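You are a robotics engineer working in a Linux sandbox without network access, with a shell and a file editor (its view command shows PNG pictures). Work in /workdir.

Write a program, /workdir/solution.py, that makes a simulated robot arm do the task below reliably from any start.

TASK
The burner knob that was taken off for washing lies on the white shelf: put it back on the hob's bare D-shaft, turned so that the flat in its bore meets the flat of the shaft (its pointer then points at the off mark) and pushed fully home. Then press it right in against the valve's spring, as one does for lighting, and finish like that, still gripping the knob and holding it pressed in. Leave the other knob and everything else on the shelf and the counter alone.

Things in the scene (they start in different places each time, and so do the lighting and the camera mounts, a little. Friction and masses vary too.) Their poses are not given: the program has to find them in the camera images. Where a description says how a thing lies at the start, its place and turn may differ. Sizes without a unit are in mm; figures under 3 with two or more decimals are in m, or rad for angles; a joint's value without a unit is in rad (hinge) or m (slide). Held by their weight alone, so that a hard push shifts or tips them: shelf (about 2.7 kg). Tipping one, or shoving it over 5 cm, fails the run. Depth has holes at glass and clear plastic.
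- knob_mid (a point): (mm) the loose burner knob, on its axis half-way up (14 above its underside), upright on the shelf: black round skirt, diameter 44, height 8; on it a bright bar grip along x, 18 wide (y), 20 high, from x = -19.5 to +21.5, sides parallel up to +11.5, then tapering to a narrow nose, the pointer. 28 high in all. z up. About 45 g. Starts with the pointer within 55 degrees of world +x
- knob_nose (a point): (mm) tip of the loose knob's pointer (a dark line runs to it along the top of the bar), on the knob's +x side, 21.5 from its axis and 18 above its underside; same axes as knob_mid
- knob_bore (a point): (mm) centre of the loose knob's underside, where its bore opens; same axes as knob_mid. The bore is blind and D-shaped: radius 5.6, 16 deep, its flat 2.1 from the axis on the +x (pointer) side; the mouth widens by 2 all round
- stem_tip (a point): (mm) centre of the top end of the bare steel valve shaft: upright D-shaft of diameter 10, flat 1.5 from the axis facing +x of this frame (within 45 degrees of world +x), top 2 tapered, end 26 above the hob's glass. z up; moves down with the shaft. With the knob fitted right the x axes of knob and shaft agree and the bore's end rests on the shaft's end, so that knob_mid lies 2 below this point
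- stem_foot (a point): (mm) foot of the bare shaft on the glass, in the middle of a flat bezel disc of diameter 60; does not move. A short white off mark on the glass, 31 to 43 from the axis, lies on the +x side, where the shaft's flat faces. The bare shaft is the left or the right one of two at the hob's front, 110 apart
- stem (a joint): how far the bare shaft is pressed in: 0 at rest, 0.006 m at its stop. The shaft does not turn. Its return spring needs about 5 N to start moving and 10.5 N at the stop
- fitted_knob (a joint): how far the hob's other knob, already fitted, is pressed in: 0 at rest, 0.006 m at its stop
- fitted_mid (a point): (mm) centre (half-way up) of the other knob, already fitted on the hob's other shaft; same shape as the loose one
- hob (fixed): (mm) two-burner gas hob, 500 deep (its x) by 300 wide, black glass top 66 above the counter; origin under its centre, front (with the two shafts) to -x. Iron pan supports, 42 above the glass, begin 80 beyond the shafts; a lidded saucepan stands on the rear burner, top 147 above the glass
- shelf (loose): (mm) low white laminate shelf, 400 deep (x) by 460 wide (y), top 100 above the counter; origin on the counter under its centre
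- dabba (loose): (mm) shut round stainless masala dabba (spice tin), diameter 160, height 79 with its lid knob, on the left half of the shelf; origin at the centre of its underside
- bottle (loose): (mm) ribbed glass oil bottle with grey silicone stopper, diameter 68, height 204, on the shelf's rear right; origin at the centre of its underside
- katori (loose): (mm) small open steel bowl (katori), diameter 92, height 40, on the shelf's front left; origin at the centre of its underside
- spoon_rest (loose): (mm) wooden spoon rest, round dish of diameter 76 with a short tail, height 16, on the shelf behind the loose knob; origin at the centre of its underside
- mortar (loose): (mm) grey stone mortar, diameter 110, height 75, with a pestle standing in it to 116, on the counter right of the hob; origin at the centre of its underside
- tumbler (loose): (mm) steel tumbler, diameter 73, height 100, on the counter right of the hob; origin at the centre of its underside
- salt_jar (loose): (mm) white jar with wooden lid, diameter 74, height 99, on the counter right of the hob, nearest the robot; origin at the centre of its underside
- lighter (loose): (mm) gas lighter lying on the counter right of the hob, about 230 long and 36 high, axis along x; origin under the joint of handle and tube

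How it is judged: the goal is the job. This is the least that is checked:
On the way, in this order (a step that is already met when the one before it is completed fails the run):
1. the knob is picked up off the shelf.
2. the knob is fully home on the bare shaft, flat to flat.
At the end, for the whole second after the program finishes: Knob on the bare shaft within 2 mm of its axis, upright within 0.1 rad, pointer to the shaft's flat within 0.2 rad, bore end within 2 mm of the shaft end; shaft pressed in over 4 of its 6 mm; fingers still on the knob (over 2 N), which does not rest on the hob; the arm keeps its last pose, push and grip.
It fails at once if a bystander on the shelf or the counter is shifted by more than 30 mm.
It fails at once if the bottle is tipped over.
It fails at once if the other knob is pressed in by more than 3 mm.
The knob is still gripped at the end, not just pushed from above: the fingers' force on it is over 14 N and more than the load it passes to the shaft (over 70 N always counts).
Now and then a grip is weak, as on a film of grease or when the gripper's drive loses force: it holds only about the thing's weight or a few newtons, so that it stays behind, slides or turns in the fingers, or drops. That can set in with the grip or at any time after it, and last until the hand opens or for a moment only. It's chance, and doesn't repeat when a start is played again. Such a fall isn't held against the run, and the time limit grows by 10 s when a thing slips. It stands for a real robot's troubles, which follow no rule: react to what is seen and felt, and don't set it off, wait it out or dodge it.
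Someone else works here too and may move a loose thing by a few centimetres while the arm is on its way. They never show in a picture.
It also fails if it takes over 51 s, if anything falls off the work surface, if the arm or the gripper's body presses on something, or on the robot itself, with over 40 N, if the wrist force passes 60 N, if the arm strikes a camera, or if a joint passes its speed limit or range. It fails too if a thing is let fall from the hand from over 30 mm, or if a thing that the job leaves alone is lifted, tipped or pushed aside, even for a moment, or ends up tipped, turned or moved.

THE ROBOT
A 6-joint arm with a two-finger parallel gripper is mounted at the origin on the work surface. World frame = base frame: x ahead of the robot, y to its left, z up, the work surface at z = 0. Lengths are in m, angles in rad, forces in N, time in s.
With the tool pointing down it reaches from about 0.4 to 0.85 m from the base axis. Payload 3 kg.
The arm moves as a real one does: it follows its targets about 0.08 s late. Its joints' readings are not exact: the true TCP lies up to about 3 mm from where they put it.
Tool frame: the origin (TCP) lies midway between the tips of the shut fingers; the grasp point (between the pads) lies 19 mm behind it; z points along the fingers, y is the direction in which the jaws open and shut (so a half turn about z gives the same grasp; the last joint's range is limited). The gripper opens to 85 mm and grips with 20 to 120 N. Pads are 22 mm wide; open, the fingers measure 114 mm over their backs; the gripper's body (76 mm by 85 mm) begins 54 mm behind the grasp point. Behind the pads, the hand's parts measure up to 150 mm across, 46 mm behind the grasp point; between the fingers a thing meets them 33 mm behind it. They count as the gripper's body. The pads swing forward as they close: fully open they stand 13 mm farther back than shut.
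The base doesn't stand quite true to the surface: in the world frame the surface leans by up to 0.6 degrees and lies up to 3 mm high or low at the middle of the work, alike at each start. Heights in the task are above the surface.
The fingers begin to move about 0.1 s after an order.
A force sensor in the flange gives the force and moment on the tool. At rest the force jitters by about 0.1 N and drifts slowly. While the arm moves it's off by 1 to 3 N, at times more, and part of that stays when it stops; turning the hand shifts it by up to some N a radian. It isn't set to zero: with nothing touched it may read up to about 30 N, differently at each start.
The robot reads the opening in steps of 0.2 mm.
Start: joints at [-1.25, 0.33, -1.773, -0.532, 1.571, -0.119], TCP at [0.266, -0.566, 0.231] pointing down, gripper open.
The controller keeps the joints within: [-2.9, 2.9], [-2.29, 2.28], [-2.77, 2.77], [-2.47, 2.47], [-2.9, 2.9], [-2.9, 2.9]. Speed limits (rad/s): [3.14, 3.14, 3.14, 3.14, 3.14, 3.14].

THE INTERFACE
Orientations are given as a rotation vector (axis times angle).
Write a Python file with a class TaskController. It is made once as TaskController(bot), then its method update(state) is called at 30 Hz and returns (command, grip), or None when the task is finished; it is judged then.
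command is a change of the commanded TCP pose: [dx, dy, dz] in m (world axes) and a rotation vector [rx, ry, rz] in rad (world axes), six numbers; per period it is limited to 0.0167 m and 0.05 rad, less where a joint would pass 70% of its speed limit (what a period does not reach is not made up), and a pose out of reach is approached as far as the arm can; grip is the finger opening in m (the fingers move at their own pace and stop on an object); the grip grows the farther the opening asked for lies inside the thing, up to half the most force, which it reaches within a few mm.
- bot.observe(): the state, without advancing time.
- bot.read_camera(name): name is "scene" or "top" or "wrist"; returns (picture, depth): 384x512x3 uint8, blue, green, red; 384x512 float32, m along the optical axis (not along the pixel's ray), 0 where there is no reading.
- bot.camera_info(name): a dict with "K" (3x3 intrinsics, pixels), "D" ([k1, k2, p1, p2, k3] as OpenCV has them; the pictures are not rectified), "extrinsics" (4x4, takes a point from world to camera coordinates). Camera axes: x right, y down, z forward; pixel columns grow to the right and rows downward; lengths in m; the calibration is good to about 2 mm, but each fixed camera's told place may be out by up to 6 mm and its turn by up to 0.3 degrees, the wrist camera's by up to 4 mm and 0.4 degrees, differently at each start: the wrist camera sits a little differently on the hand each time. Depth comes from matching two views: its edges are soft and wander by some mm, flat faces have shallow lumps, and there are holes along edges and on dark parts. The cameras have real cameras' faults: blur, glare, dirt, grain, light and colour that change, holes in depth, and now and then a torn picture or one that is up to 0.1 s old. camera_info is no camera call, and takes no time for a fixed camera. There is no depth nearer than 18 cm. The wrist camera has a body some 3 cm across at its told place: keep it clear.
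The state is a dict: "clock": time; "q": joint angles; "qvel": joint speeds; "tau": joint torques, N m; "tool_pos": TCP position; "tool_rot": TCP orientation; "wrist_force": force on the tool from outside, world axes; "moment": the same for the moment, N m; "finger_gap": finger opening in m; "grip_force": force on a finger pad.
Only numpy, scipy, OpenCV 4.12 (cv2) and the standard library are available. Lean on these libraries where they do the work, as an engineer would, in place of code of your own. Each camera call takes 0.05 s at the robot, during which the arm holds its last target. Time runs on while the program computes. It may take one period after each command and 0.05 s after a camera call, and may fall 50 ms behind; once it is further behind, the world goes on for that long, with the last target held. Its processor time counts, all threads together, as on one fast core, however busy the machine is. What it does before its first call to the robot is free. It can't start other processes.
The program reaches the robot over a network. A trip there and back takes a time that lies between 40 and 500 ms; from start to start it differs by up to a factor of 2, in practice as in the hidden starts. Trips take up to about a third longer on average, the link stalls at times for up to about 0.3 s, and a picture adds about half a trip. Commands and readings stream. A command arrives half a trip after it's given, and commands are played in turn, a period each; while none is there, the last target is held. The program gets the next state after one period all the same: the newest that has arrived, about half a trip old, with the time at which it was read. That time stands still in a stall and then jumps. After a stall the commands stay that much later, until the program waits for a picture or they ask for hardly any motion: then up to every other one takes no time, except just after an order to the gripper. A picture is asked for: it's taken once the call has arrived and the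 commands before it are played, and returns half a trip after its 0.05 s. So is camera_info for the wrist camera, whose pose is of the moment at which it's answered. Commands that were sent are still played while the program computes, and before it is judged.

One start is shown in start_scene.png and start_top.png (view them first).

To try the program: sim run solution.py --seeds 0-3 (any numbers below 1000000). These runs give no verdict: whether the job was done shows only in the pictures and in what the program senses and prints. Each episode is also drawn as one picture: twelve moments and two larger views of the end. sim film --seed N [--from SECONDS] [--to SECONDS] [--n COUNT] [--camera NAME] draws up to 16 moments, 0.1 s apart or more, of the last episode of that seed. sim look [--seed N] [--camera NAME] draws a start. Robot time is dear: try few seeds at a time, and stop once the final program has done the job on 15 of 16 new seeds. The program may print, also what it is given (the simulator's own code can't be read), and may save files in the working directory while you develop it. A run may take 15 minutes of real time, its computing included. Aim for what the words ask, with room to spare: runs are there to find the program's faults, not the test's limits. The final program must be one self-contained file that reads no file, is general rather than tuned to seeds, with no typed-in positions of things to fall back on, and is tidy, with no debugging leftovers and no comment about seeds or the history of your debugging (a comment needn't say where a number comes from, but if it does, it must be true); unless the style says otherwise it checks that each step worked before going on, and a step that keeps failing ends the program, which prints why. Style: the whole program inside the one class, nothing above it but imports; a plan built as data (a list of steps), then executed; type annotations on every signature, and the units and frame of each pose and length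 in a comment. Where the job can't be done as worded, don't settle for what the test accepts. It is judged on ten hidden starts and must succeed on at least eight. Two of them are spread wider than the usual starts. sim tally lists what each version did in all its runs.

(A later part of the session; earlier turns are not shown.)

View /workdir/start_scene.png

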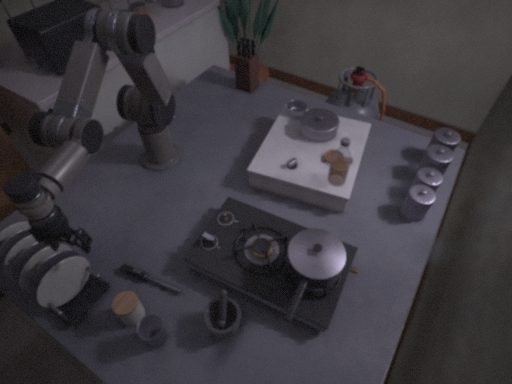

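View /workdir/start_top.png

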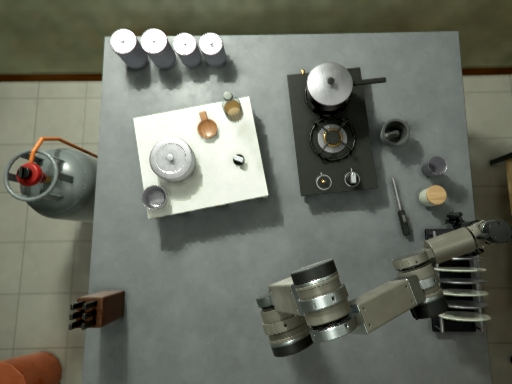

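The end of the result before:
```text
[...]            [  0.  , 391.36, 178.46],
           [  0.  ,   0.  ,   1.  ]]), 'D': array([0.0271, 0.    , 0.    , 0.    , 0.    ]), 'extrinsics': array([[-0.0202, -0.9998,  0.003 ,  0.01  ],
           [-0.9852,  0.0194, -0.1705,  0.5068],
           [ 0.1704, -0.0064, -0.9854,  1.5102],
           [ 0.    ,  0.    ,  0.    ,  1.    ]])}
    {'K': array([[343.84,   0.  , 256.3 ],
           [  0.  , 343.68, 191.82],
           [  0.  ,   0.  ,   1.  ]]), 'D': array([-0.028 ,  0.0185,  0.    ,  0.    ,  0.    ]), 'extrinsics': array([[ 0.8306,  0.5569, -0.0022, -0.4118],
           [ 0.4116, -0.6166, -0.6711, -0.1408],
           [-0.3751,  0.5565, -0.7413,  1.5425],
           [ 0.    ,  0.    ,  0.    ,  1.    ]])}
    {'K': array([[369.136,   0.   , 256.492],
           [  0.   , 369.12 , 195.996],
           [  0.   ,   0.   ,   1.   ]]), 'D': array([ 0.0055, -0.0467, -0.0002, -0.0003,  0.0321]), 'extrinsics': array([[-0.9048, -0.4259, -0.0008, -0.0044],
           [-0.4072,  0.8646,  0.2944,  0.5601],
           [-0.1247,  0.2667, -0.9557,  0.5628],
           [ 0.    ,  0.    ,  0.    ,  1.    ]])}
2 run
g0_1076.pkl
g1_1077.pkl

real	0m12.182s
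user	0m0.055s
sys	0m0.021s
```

```bash
cd /workdir; cat > u.py <<'E'
import numpy as np, cv2, pickle, glob
from scipy.spatial.transform import Rotation as R
np.set_printoptions(precision=4,suppress=True,linewidth=150)
def cloud(depth,info):
    h,w=depth.shape
    uv=np.stack(np.meshgrid(np.arange(w),np.arange(h)),-1).reshape(-1,1,2).astype(np.float64)
    n=cv2.undistortPoints(uv,info['K'],info['D']).reshape(h,w,2)
    P=np.dstack([n*depth[...,None],depth]); T=np.linalg.inv(info['extrinsics'])
    return P@T[:3,:3].T+T[:3,3]
def hmap(z,valid,lo,hi):
    im=cv2.applyColorMap(np.clip((z-lo)/(hi-lo)*255,0,255).astype(np.uint8),cv2.COLORMAP_TURBO); im[~valid]=0; return im
E
cat > a.py <<'E'
from u import *
rows=[]
for f in sorted(glob.glob('data/g*')):
    d=pickle.load(open(f,'rb')); st=d['state']
    T=np.eye(4);T[:3,:3]=R.from_rotvec(st['tool_rot']).as_matrix();T[:3,3]=st['tool_pos']
    print(T); print(np.linalg.inv(T)@np.linalg.inv(d['wrist_info']['extrinsics']))
    im,dp=d['top'];P=cloud(dp,d['top_info'])
    rows.append(np.hstack([cv2.resize(x[40:260,90:420],None,fx=2.5,fy=2.5) for x in(im,hmap(P[...,2],dp>0,-.01,.16))]))
cv2.imwrite('v.png',np.vstack(rows))
E
python3 a.py
```

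View /workdir/v.png

```text
[[ 0.4256 -0.9049 -0.0004  0.2659]
 [-0.9049 -0.4256  0.0011 -0.5653]
 [-0.0012 -0.0001 -1.      0.2307]
 [ 0.      0.      0.      1.    ]]
[[ 0.0003 -0.956  -0.2932  0.076 ]
 [ 1.      0.0005 -0.0006  0.0045]
 [ 0.0007 -0.2932  0.956  -0.1424]
 [ 0.      0.      0.      1.    ]]
[[ 0.4256 -0.9049 -0.0004  0.2659]
 [-0.9049 -0.4256  0.0011 -0.5653]
 [-0.0012 -0.0001 -1.      0.2307]
 [ 0.      0.      0.      1.    ]]
[[ 0.0003 -0.956  -0.2932  0.076 ]
 [ 1.      0.0005 -0.0006  0.0045]
 [ 0.0007 -0.2932  0.956  -0.1424]
 [ 0.      0.      0.      1.    ]]
```

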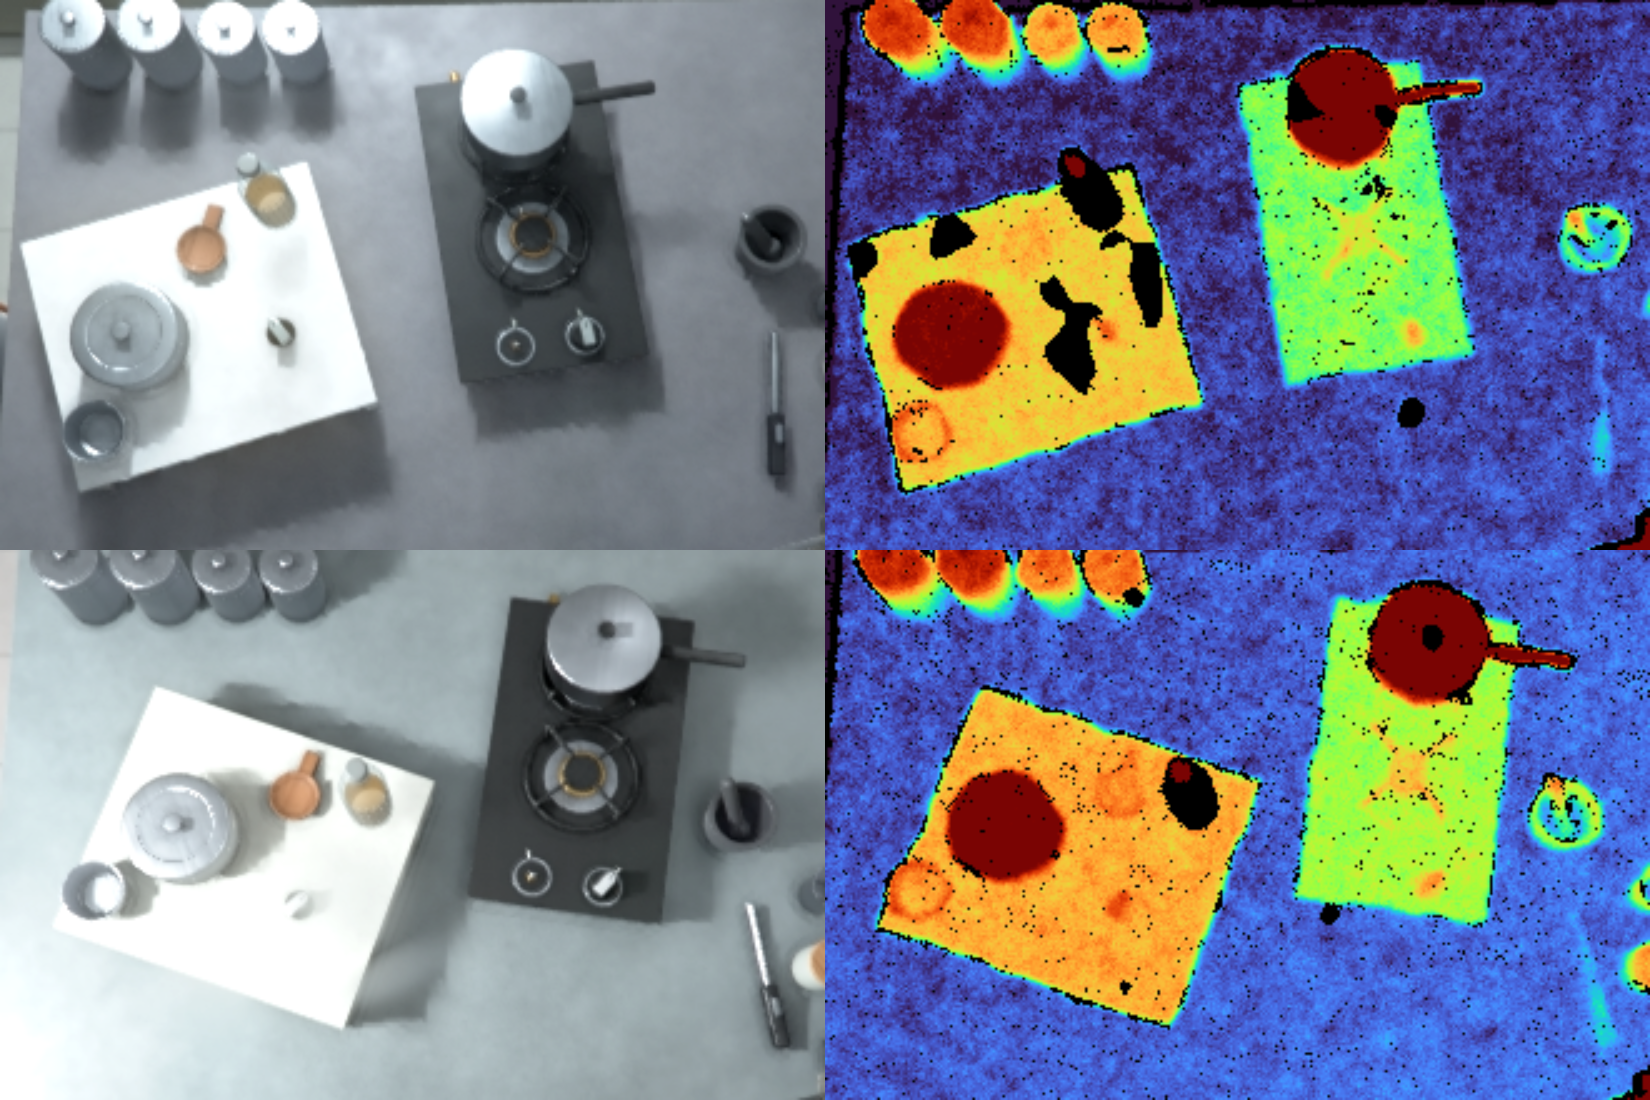

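```bash
cd /workdir; cat > explore.py <<'E'
import numpy as np, pickle, time, os, cv2
from scipy.spatial.transform import Rotation as R
class TaskController:
    def __init__(s,bot):
        s.bot=bot; s.g=None; s.log=[]; s.shots=[]; s.grip=0.085
    def cloud(s,depth,info):
        h,w=depth.shape
        uv=np.stack(np.meshgrid(np.arange(w),np.arange(h)),-1).reshape(-1,1,2).astype(np.float64)
        n=cv2.undistortPoints(uv,info['K'],info['D']).reshape(h,w,2)
        P=np.dstack([n*depth[...,None],depth]); T=np.linalg.inv(info['extrinsics'])
        return P@T[:3,:3].T+T[:3,3]
    def shot(s,c,tag):
        im,dp=s.bot.read_camera(c); info=s.bot.camera_info(c)
        s.shots.append(dict(tag=tag,im=im,dp=dp,info=info,st=s.bot.observe(),cmd=(s.p.copy(),s.r.as_rotvec())))
        return im,dp,info
    def move(s,p,yaw,v=0.3):
        r1=R.from_euler('z',yaw)*R.from_rotvec([np.pi,0,0]); p0=s.p.copy(); r0=s.r
        dr=(r1*r0.inv()).as_rotvec(); dp=np.array(p)-p0
        n=int(30*max(0.5,1.5*np.linalg.norm(dp)/v,1.5*np.linalg.norm(dr)/1.2))
        prev=0
        for i in range(1,n+1):
            t=i/n; u=t*t*(3-2*t)
            s.p=p0+u*dp; s.r=R.from_rotvec(u*dr)*r0
            yield np.r_[dp,dr]*(u-prev); prev=u
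        for i in range(10): yield np.zeros(6)
    def run(s):
        im,dp,info=s.shot('top','top'); s.shot('scene','scene')
        P=s.cloud(dp,info)[dp>0]
        P=P[(P[:,0]>.2)&(P[:,0]<1.2)&(abs(P[:,1])<.8)]
        z0=np.median(P[abs(P[:,2])<.02,2])
        rect={}
        for name,h in(('hob',.066),('shelf',.1)):
            Q=P[abs(P[:,2]-z0-h)<.012]
            g=np.zeros((200,320),np.uint8); g[((Q[:,0]-.2)/.005).astype(int),((Q[:,1]+.8)/.005).astype(int)]=1
            g=cv2.morphologyEx(cv2.morphologyEx(g,cv2.MORPH_CLOSE,np.ones((2,2))),cv2.MORPH_OPEN,np.ones((5,5)))
            n,l,stt,_=cv2.connectedComponentsWithStats(g); k=1+np.argmax(stt[1:,4])
            pts=np.argwhere(l==k)*.005+[.2,-.8]
            c,sz,a=cv2.minAreaRect(pts.astype(np.float32)); a=np.radians((a+45)%90-45)
            rect[name]=(np.array(c),a); print(name,c,sz,a)
        c,a=rect['hob']; u=np.array([np.cos(a),np.sin(a)]); v=np.array([-u[1],u[0]])
        f=c-.195*u
        yield from s.move([s.p[0],s.p[1],.30],-1.13)
        yield from s.move([*f,.28],a); s.shot('wrist','hob0')
        yield from s.move([*(f-.02*u),.17],a); s.shot('wrist','hob1')
        yield from s.move([*(f+.055*v),.125],a); s.shot('wrist','hob2')
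        yield from s.move([*(f-.055*v),.125],a); s.shot('wrist','hob3')
        c,a=rect['shelf']; u=np.array([np.cos(a),np.sin(a)]); v=np.array([-u[1],u[0]])
        f=c-.07*u-.1*v
        yield from s.move([s.p[0],s.p[1],.30],a)
        yield from s.move([*f,.32],a); s.shot('wrist','sh0')
        yield from s.move([*(f-.02*u),.22],0); s.shot('wrist','sh1')
        s.grip=0.04
        yield from s.move([*(f-.02*u),.17],0); s.shot('wrist','sh2')
        s.grip=0.0
        yield from s.move([*(f-.02*u),.22],0); s.shot('wrist','sh3')
        pickle.dump((s.shots,s.log),open('/workdir/data/e_%d.pkl'%os.getpid(),'wb'))
    def update(s,st):
        s.st=st
        if s.g is None:
            s.p=st['tool_pos'].copy(); s.r=R.from_rotvec(st['tool_rot']); s.g=s.run()
        s.log.append((st,s.p.copy()))
        c=next(s.g,None)
        return None if c is None else (c,s.grip)
E
time sim run explore.py --seeds 0-5; ls data
cat > a.py <<'E'
from u import *
import sys
for i,f in enumerate(sorted(glob.glob('data/e_*'))):
    sh,log=pickle.load(open(f,'rb'))
    ims=[s['im'] for s in sh[2:]]+[sh[0]['im']]
    cv2.imwrite('v%d.png'%i,np.vstack([np.hstack(ims[k:k+3]) for k in(0,3,6)]))
E
python3 a.py
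```

```text
seed 0: ran (16.73 s)
  peaks (forces smoothed over 0.04 s; joint_speed as a share of its limit): {'wrist_N': 2.39, 'joint_speed': 0.35}
  printed:
    hob (0.7314087748527527, -0.17967090010643005) (0.30238842964172363, 0.48732462525367737) -0.15101534856127022
    shelf (0.5778981447219849, 0.3340265452861786) (0.4607381522655487, 0.39898622035980225) -0.3383237238259223
seed 1: ran (18.37 s)
  peaks (forces smoothed over 0.04 s; joint_speed as a share of its limit): {'wrist_N': 2.36, 'joint_speed': 0.36}
  printed:
    hob (0.7151340246200562, -0.08561888337135315) (0.4950644075870514, 0.29769909381866455) 0.13640261694951908
    shelf (0.5466040372848511, 0.43392282724380493) (0.4009013772010803, 0.4571182429790497) 0.28897551527432214
seed 2: ran (17.01 s)
  peaks (forces smoothed over 0.04 s; joint_speed as a share of its limit): {'wrist_N': 2.39, 'joint_speed': 0.35}
  printed:
    hob (0.7091382741928101, -0.1820373386144638) (0.29878878593444824, 0.5003446340560913) -0.12184241619026973
    shelf (0.5499280095100403, 0.31661951541900635) (0.4019429385662079, 0.45876941084861755) 0.11575923195068914
seed 3: ran (16.55 s)
  peaks (forces smoothed over 0.04 s; joint_speed as a share of its limit): {'wrist_N': 2.39, 'joint_speed': 0.36}
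  printed:
    hob (0.6886915564537048, -0.19231101870536804) (0.48868894577026367, 0.29971182346343994) 0.021735682600520532
    shelf (0.6401742100715637, 0.3276768624782562) (0.4549982249736786, 0.3928565979003906) -0.3976280602442428
seed 4: ran (17.92 s)
  peaks (forces smoothed over 0.04 s; joint_speed as a share of its limit): {'wrist_N': 2.42, 'joint_speed': 0.34}
  printed:
    hob (0.7561156749725342, -0.1488536298274994) (0.29977285861968994, 0.49844831228256226) -0.12832335186103205
    shelf (0.5993310213088989, 0.37332096695899963) (0.39829033613204956, 0.4612938165664673) 0.2736593928844106
seed 5: ran (17.3 s)
  peaks (forces smoothed over 0.04 s; joint_speed as a share of its limit): {'wrist_N': 2.09, 'joint_speed': 0.35}
  printed:
    hob (0.7421945333480835, -0.11360973119735718) (0.29812756180763245, 0.49563080072402954) -0.049958372046850934
    shelf (0.5706470608711243, 0.4645882248878479) (0.393728643655777, 0.4414535164833069) 0.21866931085299124
seed 0 drawn, picture: /workdir/pics/film_8_0.png
seed 1 drawn, picture: /workdir/pics/film_8_1.png
seed 2 drawn, picture: /workdir/pics/film_8_2.png
seed 3 drawn, picture: /workdir/pics/film_8_3.png
seed 4 drawn, picture: /workdir/pics/film_8_4.png
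seed 5 drawn, picture: /workdir/pics/film_8_5.png
6 run
e_1428.pkl
e_1429.pkl
e_1431.pkl
e_1432.pkl
e_3380.pkl
e_3383.pkl
g0_1076.pkl
g1_1077.pkl

real	2m1.263s
user	0m0.072s
sys	0m0.012s
```

View /workdir/v0.png

View /workdir/v1.png

View /workdir/pics/film_8_0.png

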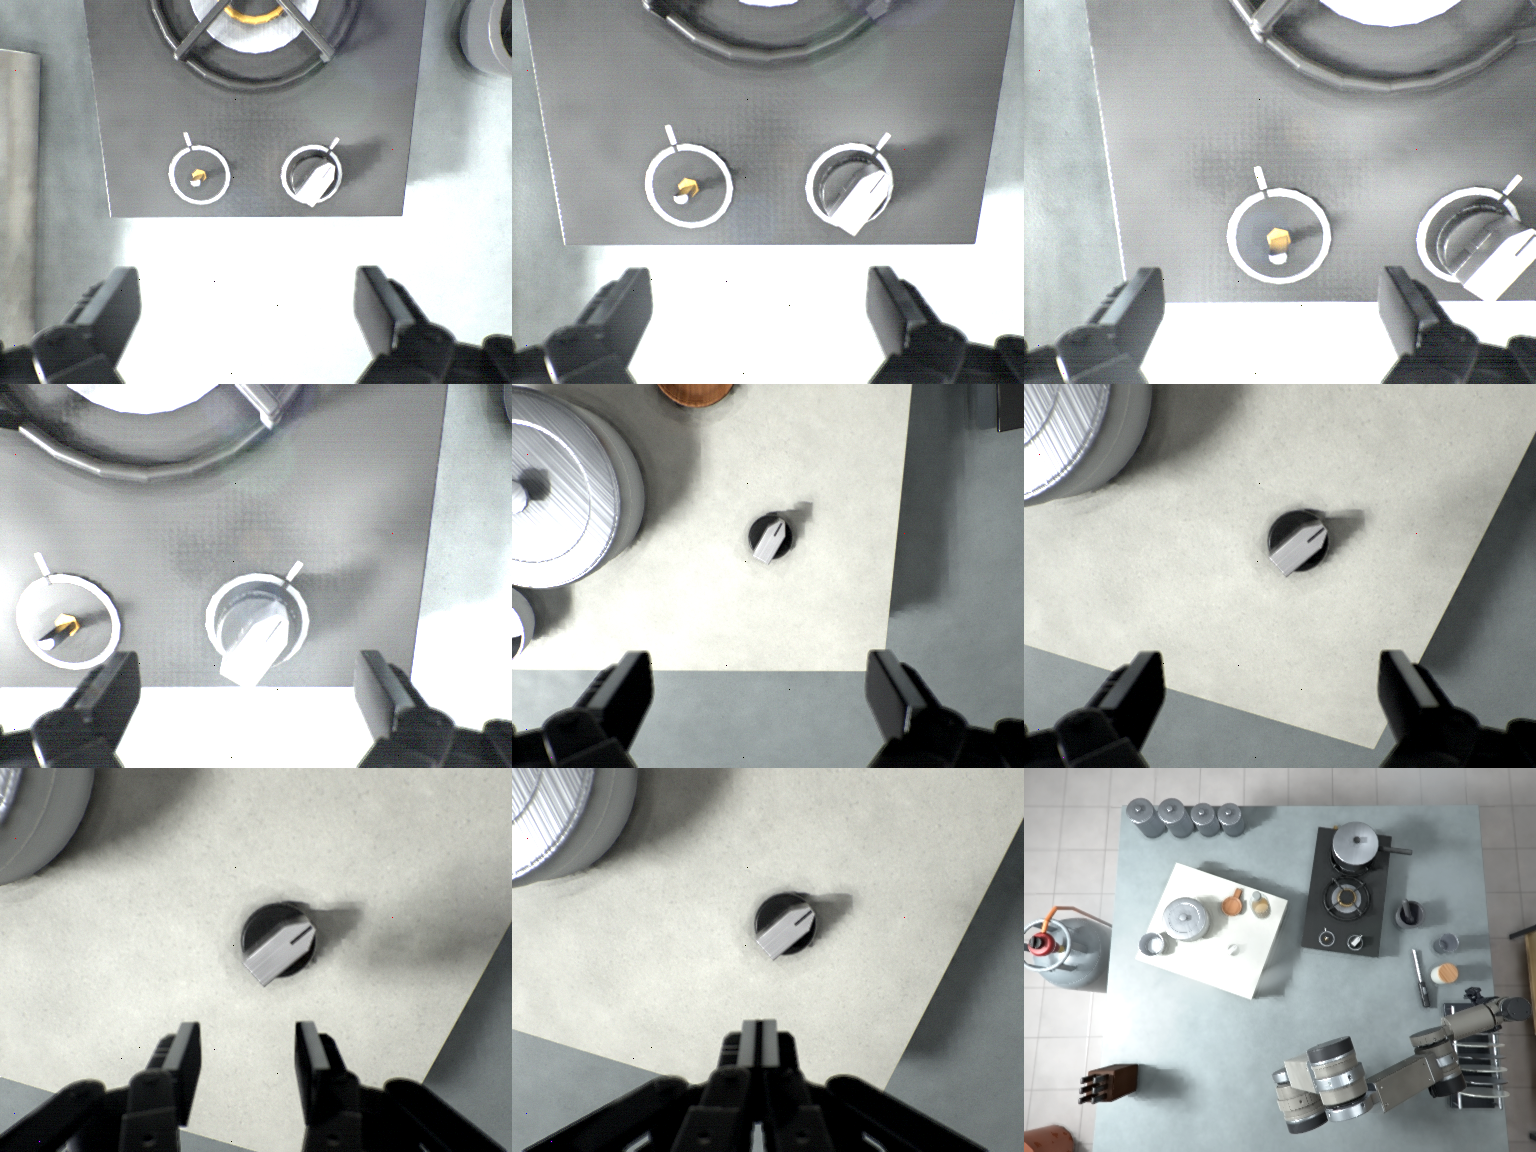

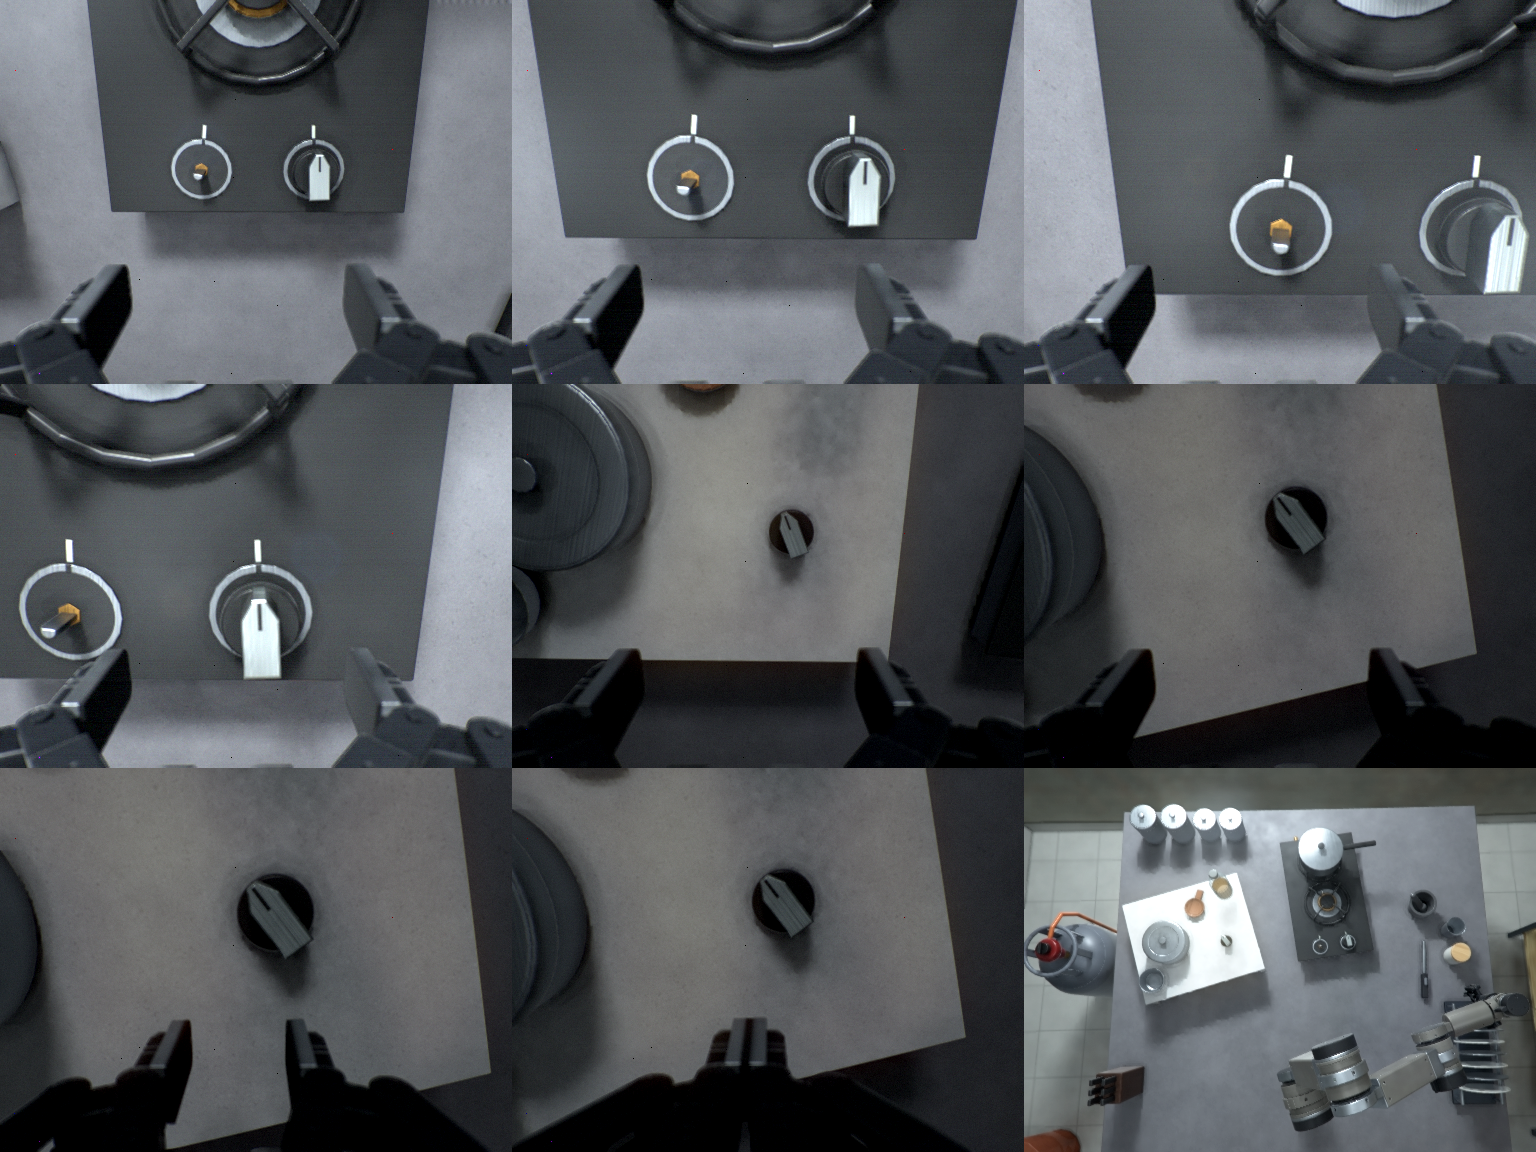

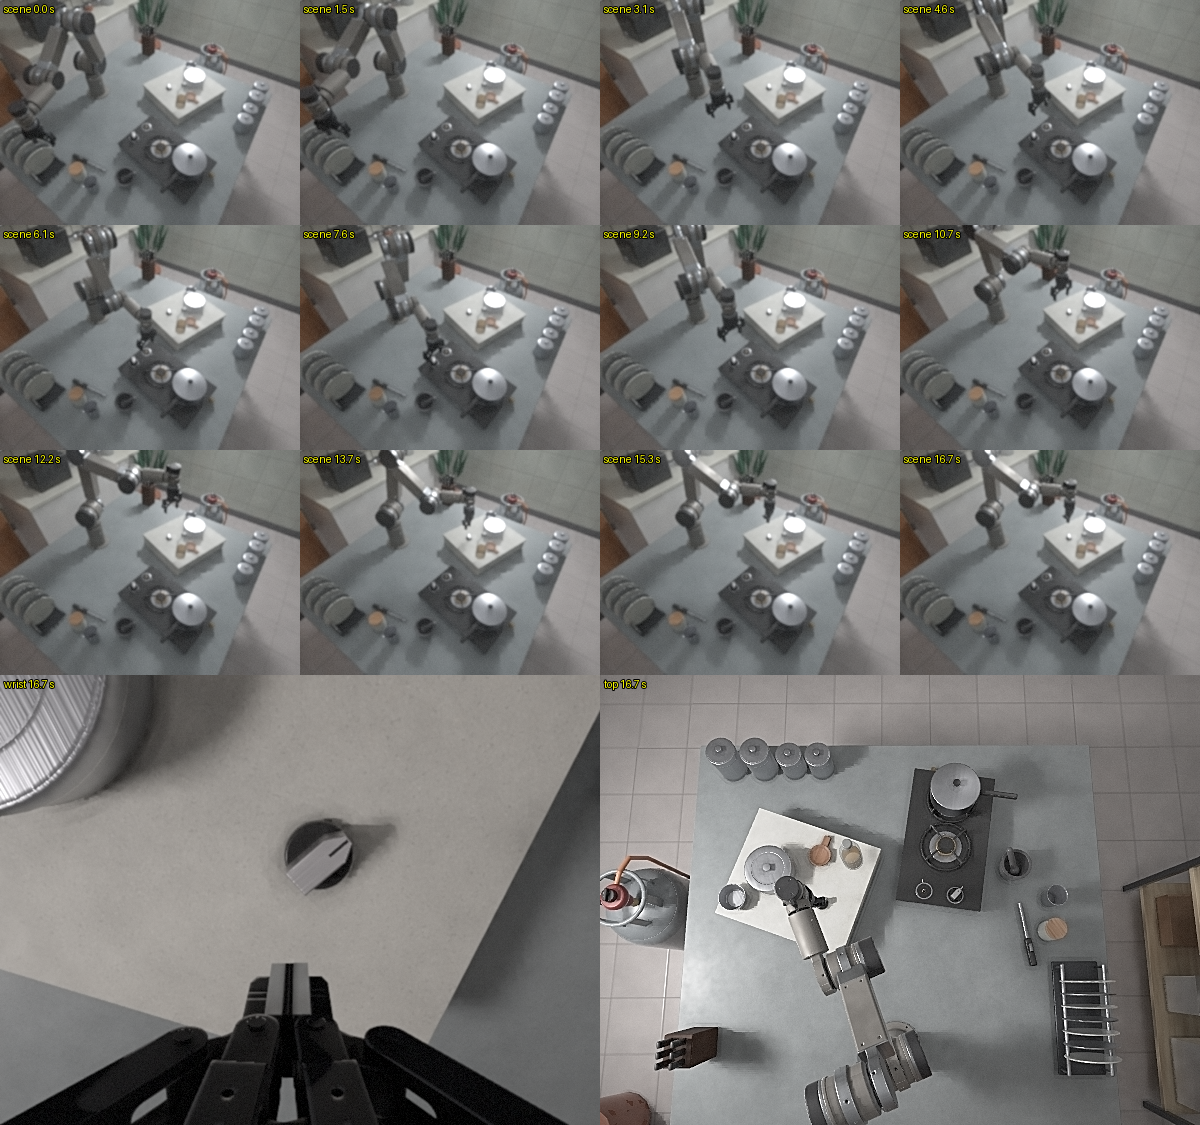

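```bash
cd /workdir; cat > a.py <<'E'
from u import *
rows=[];rows2=[]
for i,f in enumerate(sorted(glob.glob('data/e_*'))):
    sh,log=pickle.load(open(f,'rb')); S={s['tag']:s for s in sh}
    z=lambda x:cv2.resize(x,(300,300),interpolation=cv2.INTER_CUBIC)
    P=cloud(S['sh1']['dp'],S['sh1']['info']);P2=cloud(S['hob1']['dp'],S['hob1']['info'])
    rows.append(np.hstack([z(S['hob2']['im'][145:305,175:335]),z(S['hob3']['im'][145:305,175:335]),z(hmap(P2[...,2],S['hob1']['dp']>0,.055,.11)[50:350,106:406]),z(S['sh1']['im'][30:290,130:390]),z(hmap(P[...,2],S['sh1']['dp']>0,.09,.135)[30:290,130:390])]))
    print([ (s['tag'],np.round(np.median(cloud(s['dp'],s['info'])[20:200,150:350,2]),4).item()) for s in sh[2:]])
    print(np.array([s['st']['tool_pos']-s['cmd'][0] for s in sh[2:]]).T*1000)
    print(np.array([s['st']['wrist_force'] for s in sh[2:]]).T)
cv2.imwrite('v.png',np.vstack(rows))
E
python3 a.py
```

View /workdir/v.png

```text
[('hob0', 0.0696), ('hob1', 0.0682), ('hob2', 0.0689), ('hob3', 0.0688), ('sh0', 0.1004), ('sh1', 0.0996), ('sh2', 0.1), ('sh3', 0.1012)]
[[ 0.1406  0.6332 -0.1785  0.3487 -0.0304  0.3084  0.1264  0.0488]
 [-0.0442 -0.0821 -0.2848 -0.018   0.0793 -0.0065 -0.0308 -0.3602]
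 [ 0.5232  0.9391  0.2377  0.7228  0.5206  0.7666  0.6215  0.0786]]
[[-7.4841 -6.9594 -7.0513 -6.3098 -5.2524 -7.5646 -7.7775 -8.4292]
 [ 2.0364  2.243   2.2765  2.7048  2.8654  1.0254  1.2333  0.484 ]
 [-8.7428 -8.3473 -8.9524 -9.1571 -8.8191 -8.4142 -8.0629 -8.9801]]
[('hob0', 0.0683), ('hob1', 0.067), ('hob2', 0.0673), ('hob3', 0.0682), ('sh0', 0.0987), ('sh1', 0.0982), ('sh2', 0.0988), ('sh3', 0.1002)]
[[ 0.1257  0.4407  0.1654  0.1944  0.0748  0.3365  0.202   0.1529]
 [-0.1521 -0.2281 -0.0765  0.1025 -0.0951 -0.3001 -0.3546 -0.3739]
 [ 0.547   0.8071  0.5757  0.4972  0.5487  0.6379  0.5787  0.2879]]
[[ 2.9574  3.0737  3.1233  2.8587  2.7139  3.4992  3.4137  3.1763]
 [ 3.4514  3.3161  3.0302  3.7259  4.0012  2.6925  1.7159  2.2736]
 [-2.3195 -1.6096 -1.9134 -2.0937 -1.7296 -1.8409 -1.9274 -2.457 ]]
[('hob0', 0.0718), ('hob1', 0.0701), ('hob2', 0.07), ('hob3', 0.0709), ('sh0', 0.1019), ('sh1', 0.1006), ('sh2', 0.1008), ('sh3', 0.1022)]
[[ 0.0585  0.6748  0.0817  0.247   0.0853  0.3957  0.181   0.0405]
 [-0.1516 -0.1864 -0.5181  0.1209 -0.1227 -0.2624 -0.2773 -0.3305]
 [ 0.5117  1.014   0.6302  0.4932  0.562   0.7584  0.5943  0.0846]]
[[ 0.0856  0.4659 -0.2732 -0.2525  0.7377 -0.0272  0.2817 -0.2248]
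 [ 0.1446  0.313   0.1574  0.4268  0.1472  0.5412  0.513   0.3131]
 [-0.0461  0.2992  0.4817 -0.1776 -0.2557 -0.0521  0.1235 -0.2018]]
[('hob0', 0.0674), ('hob1', 0.066), ('hob2', 0.0664), ('hob3', 0.0671), ('sh0', 0.098), ('sh1', 0.0976), ('sh2', 0.0982), ('sh3', 0.0994)]
[[ 0.1203  0.5422 -0.7838  0.2939  0.0132  0.285   0.2105  0.0639]
 [-0.0933 -0.1635 -0.0232 -0.1081  0.1338 -0.0709 -0.3548 -0.3954]
 [ 0.5291  0.8822 -0.2373  0.7526  0.5401  0.7198  0.6117  0.176 ]]
[[-0.4682 -0.5182 -0.2339 -0.37   -0.7716 -0.7157 -0.2041 -0.4723]
 [ 0.3832  0.8508  0.4121  0.5559  0.2937  0.8096  0.9475  1.2502]
 [-7.0833 -6.9144 -7.5733 -7.2606 -7.4702 -7.3884 -7.1775 -7.3941]]
[('hob0', 0.0641), ('hob1', 0.0628), ('hob2', 0.0639), ('hob3', 0.0636), ('sh0', 0.0946), ('sh1', 0.0942), ('sh2', 0.0948), ('sh3', 0.0961)]
[[ 0.0806  0.4963 -0.0243  0.2589  0.0036  0.1614 -0.0013 -0.073 ]
 [-0.2396 -0.1057 -0.2485 -0.1109  0.082   0.11    0.1411  0.1158]
 [ 0.5101  0.8303  0.3636  0.6693  0.5556  0.6396  0.6041  0.2515]]
[[-1.6753 -1.1693 -1.1087 -1.0946  0.7178 -0.5063 -0.8324 -1.1788]
 [-2.8177 -2.4759 -3.0936 -2.2926 -2.3437 -2.3319 -3.1416 -3.0018]
 [-1.5514 -1.739  -1.6574 -1.8635 -1.9197 -1.298  -1.0787 -2.1848]]
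[('hob0', 0.0654), ('hob1', 0.0644), ('hob2', 0.0654), ('hob3', 0.065), ('sh0', 0.0956), ('sh1', 0.0952), ('sh2', 0.0958), ('sh3', 0.0969)]
[[ 0.1237  0.62   -0.2808  0.2886 -0.0971  0.3839  0.2131  0.1052]
 [-0.128  -0.035  -0.2916 -0.0356  0.2176 -0.2532 -0.3241 -0.3766]
 [ 0.5362  0.9408  0.1637  0.6836  0.5442  0.704   0.5757  0.1149]]
[[ -1.6972  -0.8357  -1.6451  -1.1456  -1.5689  -1.7132  -1.4931  -2.0226]
 [ -9.6694  -9.4228  -9.5092  -9.2235 -10.6264  -9.8753  -9.6923  -9.3749]
 [ -1.0161  -1.1963  -1.4185  -1.0773  -1.1547  -1.4277  -0.8847  -1.6292]]
```

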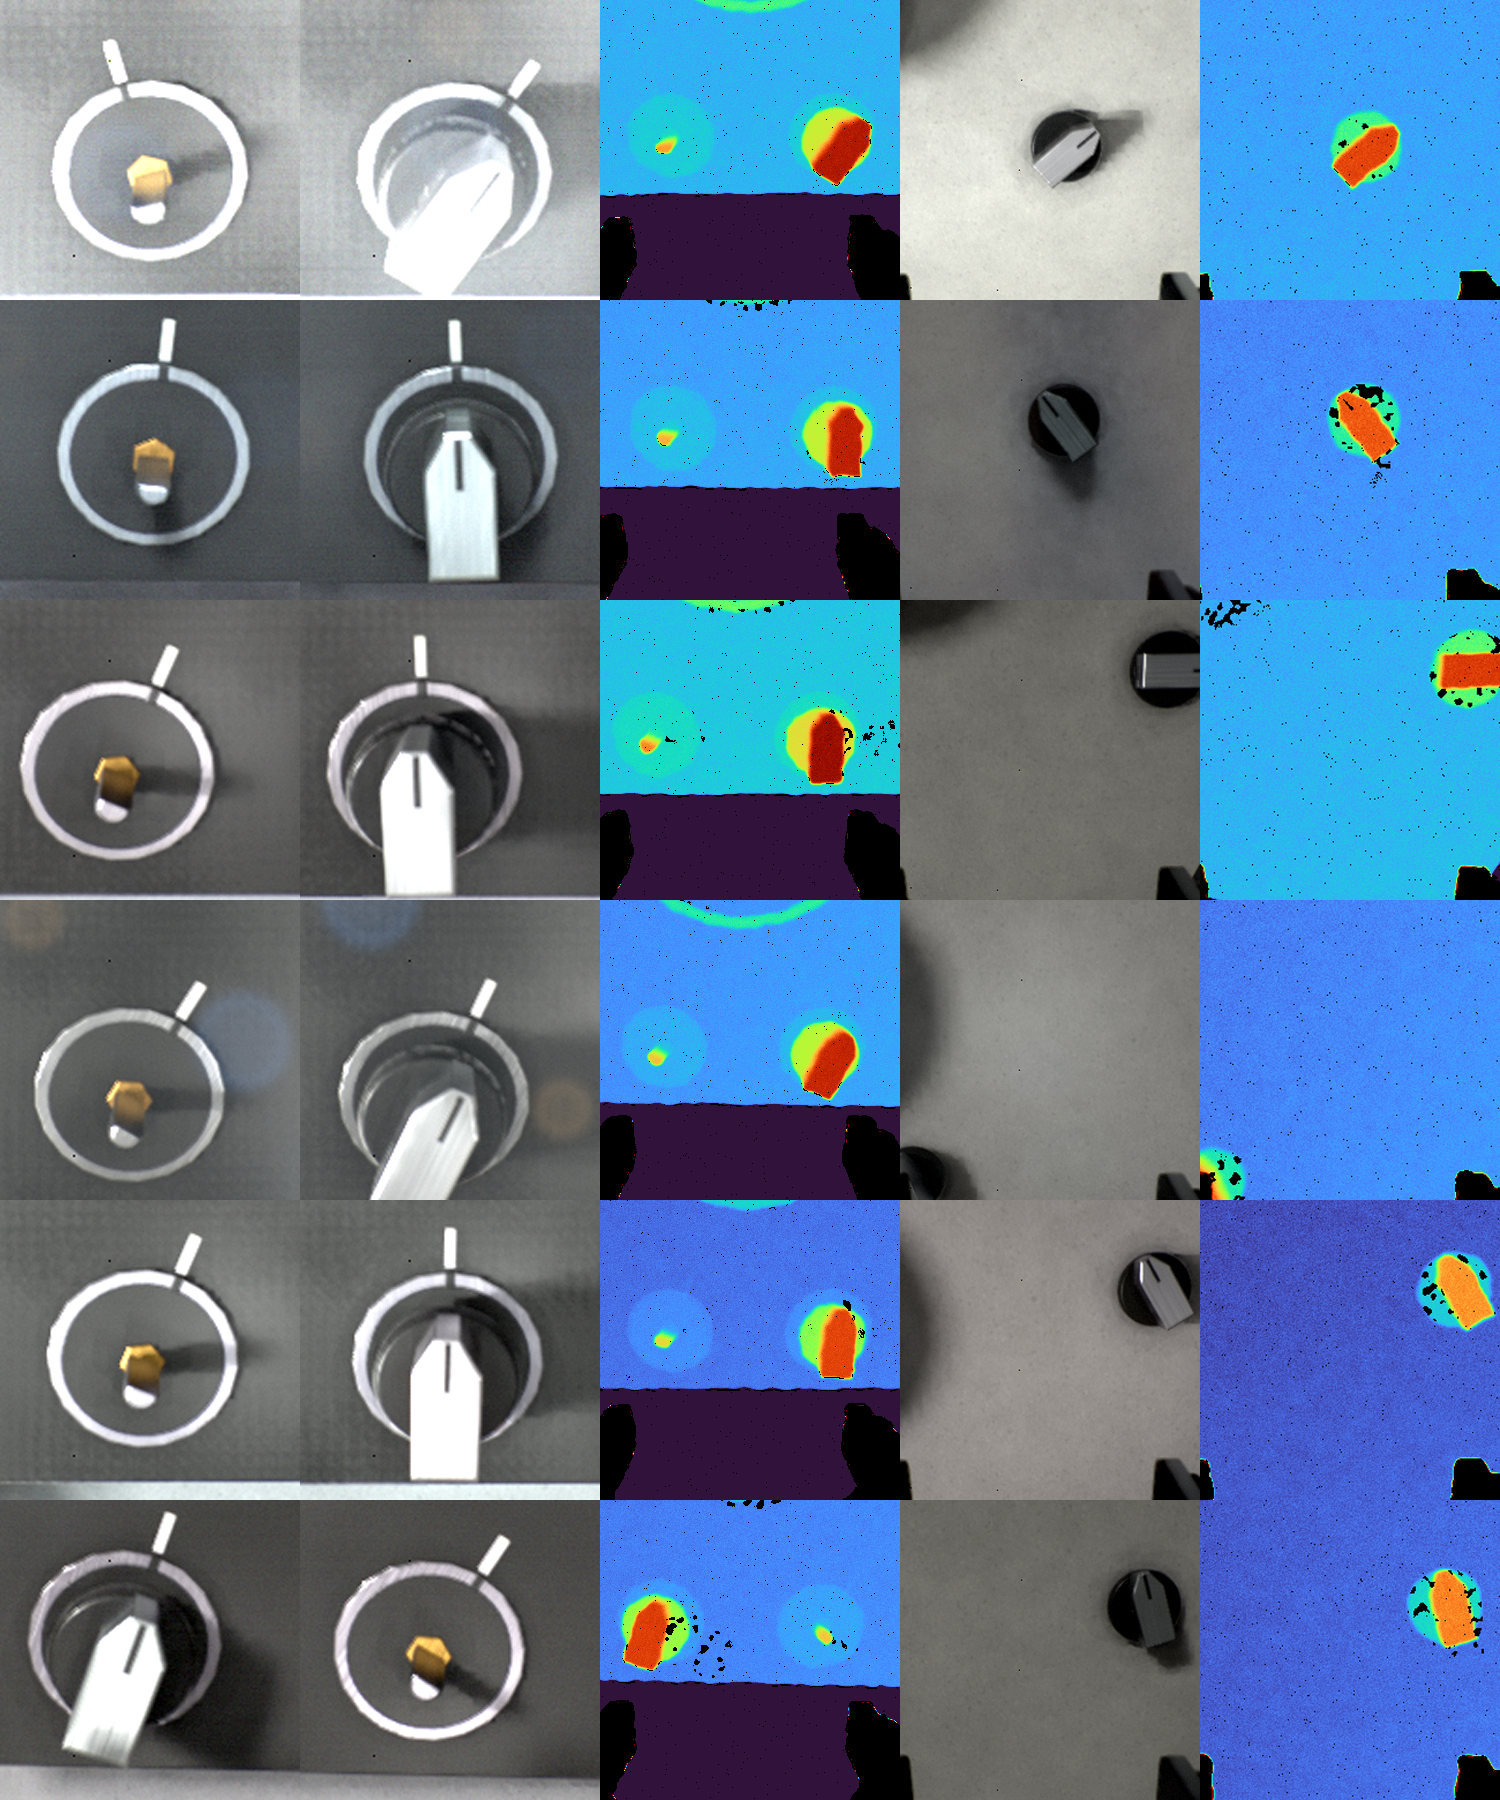

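View /workdir/v2.png

View /workdir/v3.png

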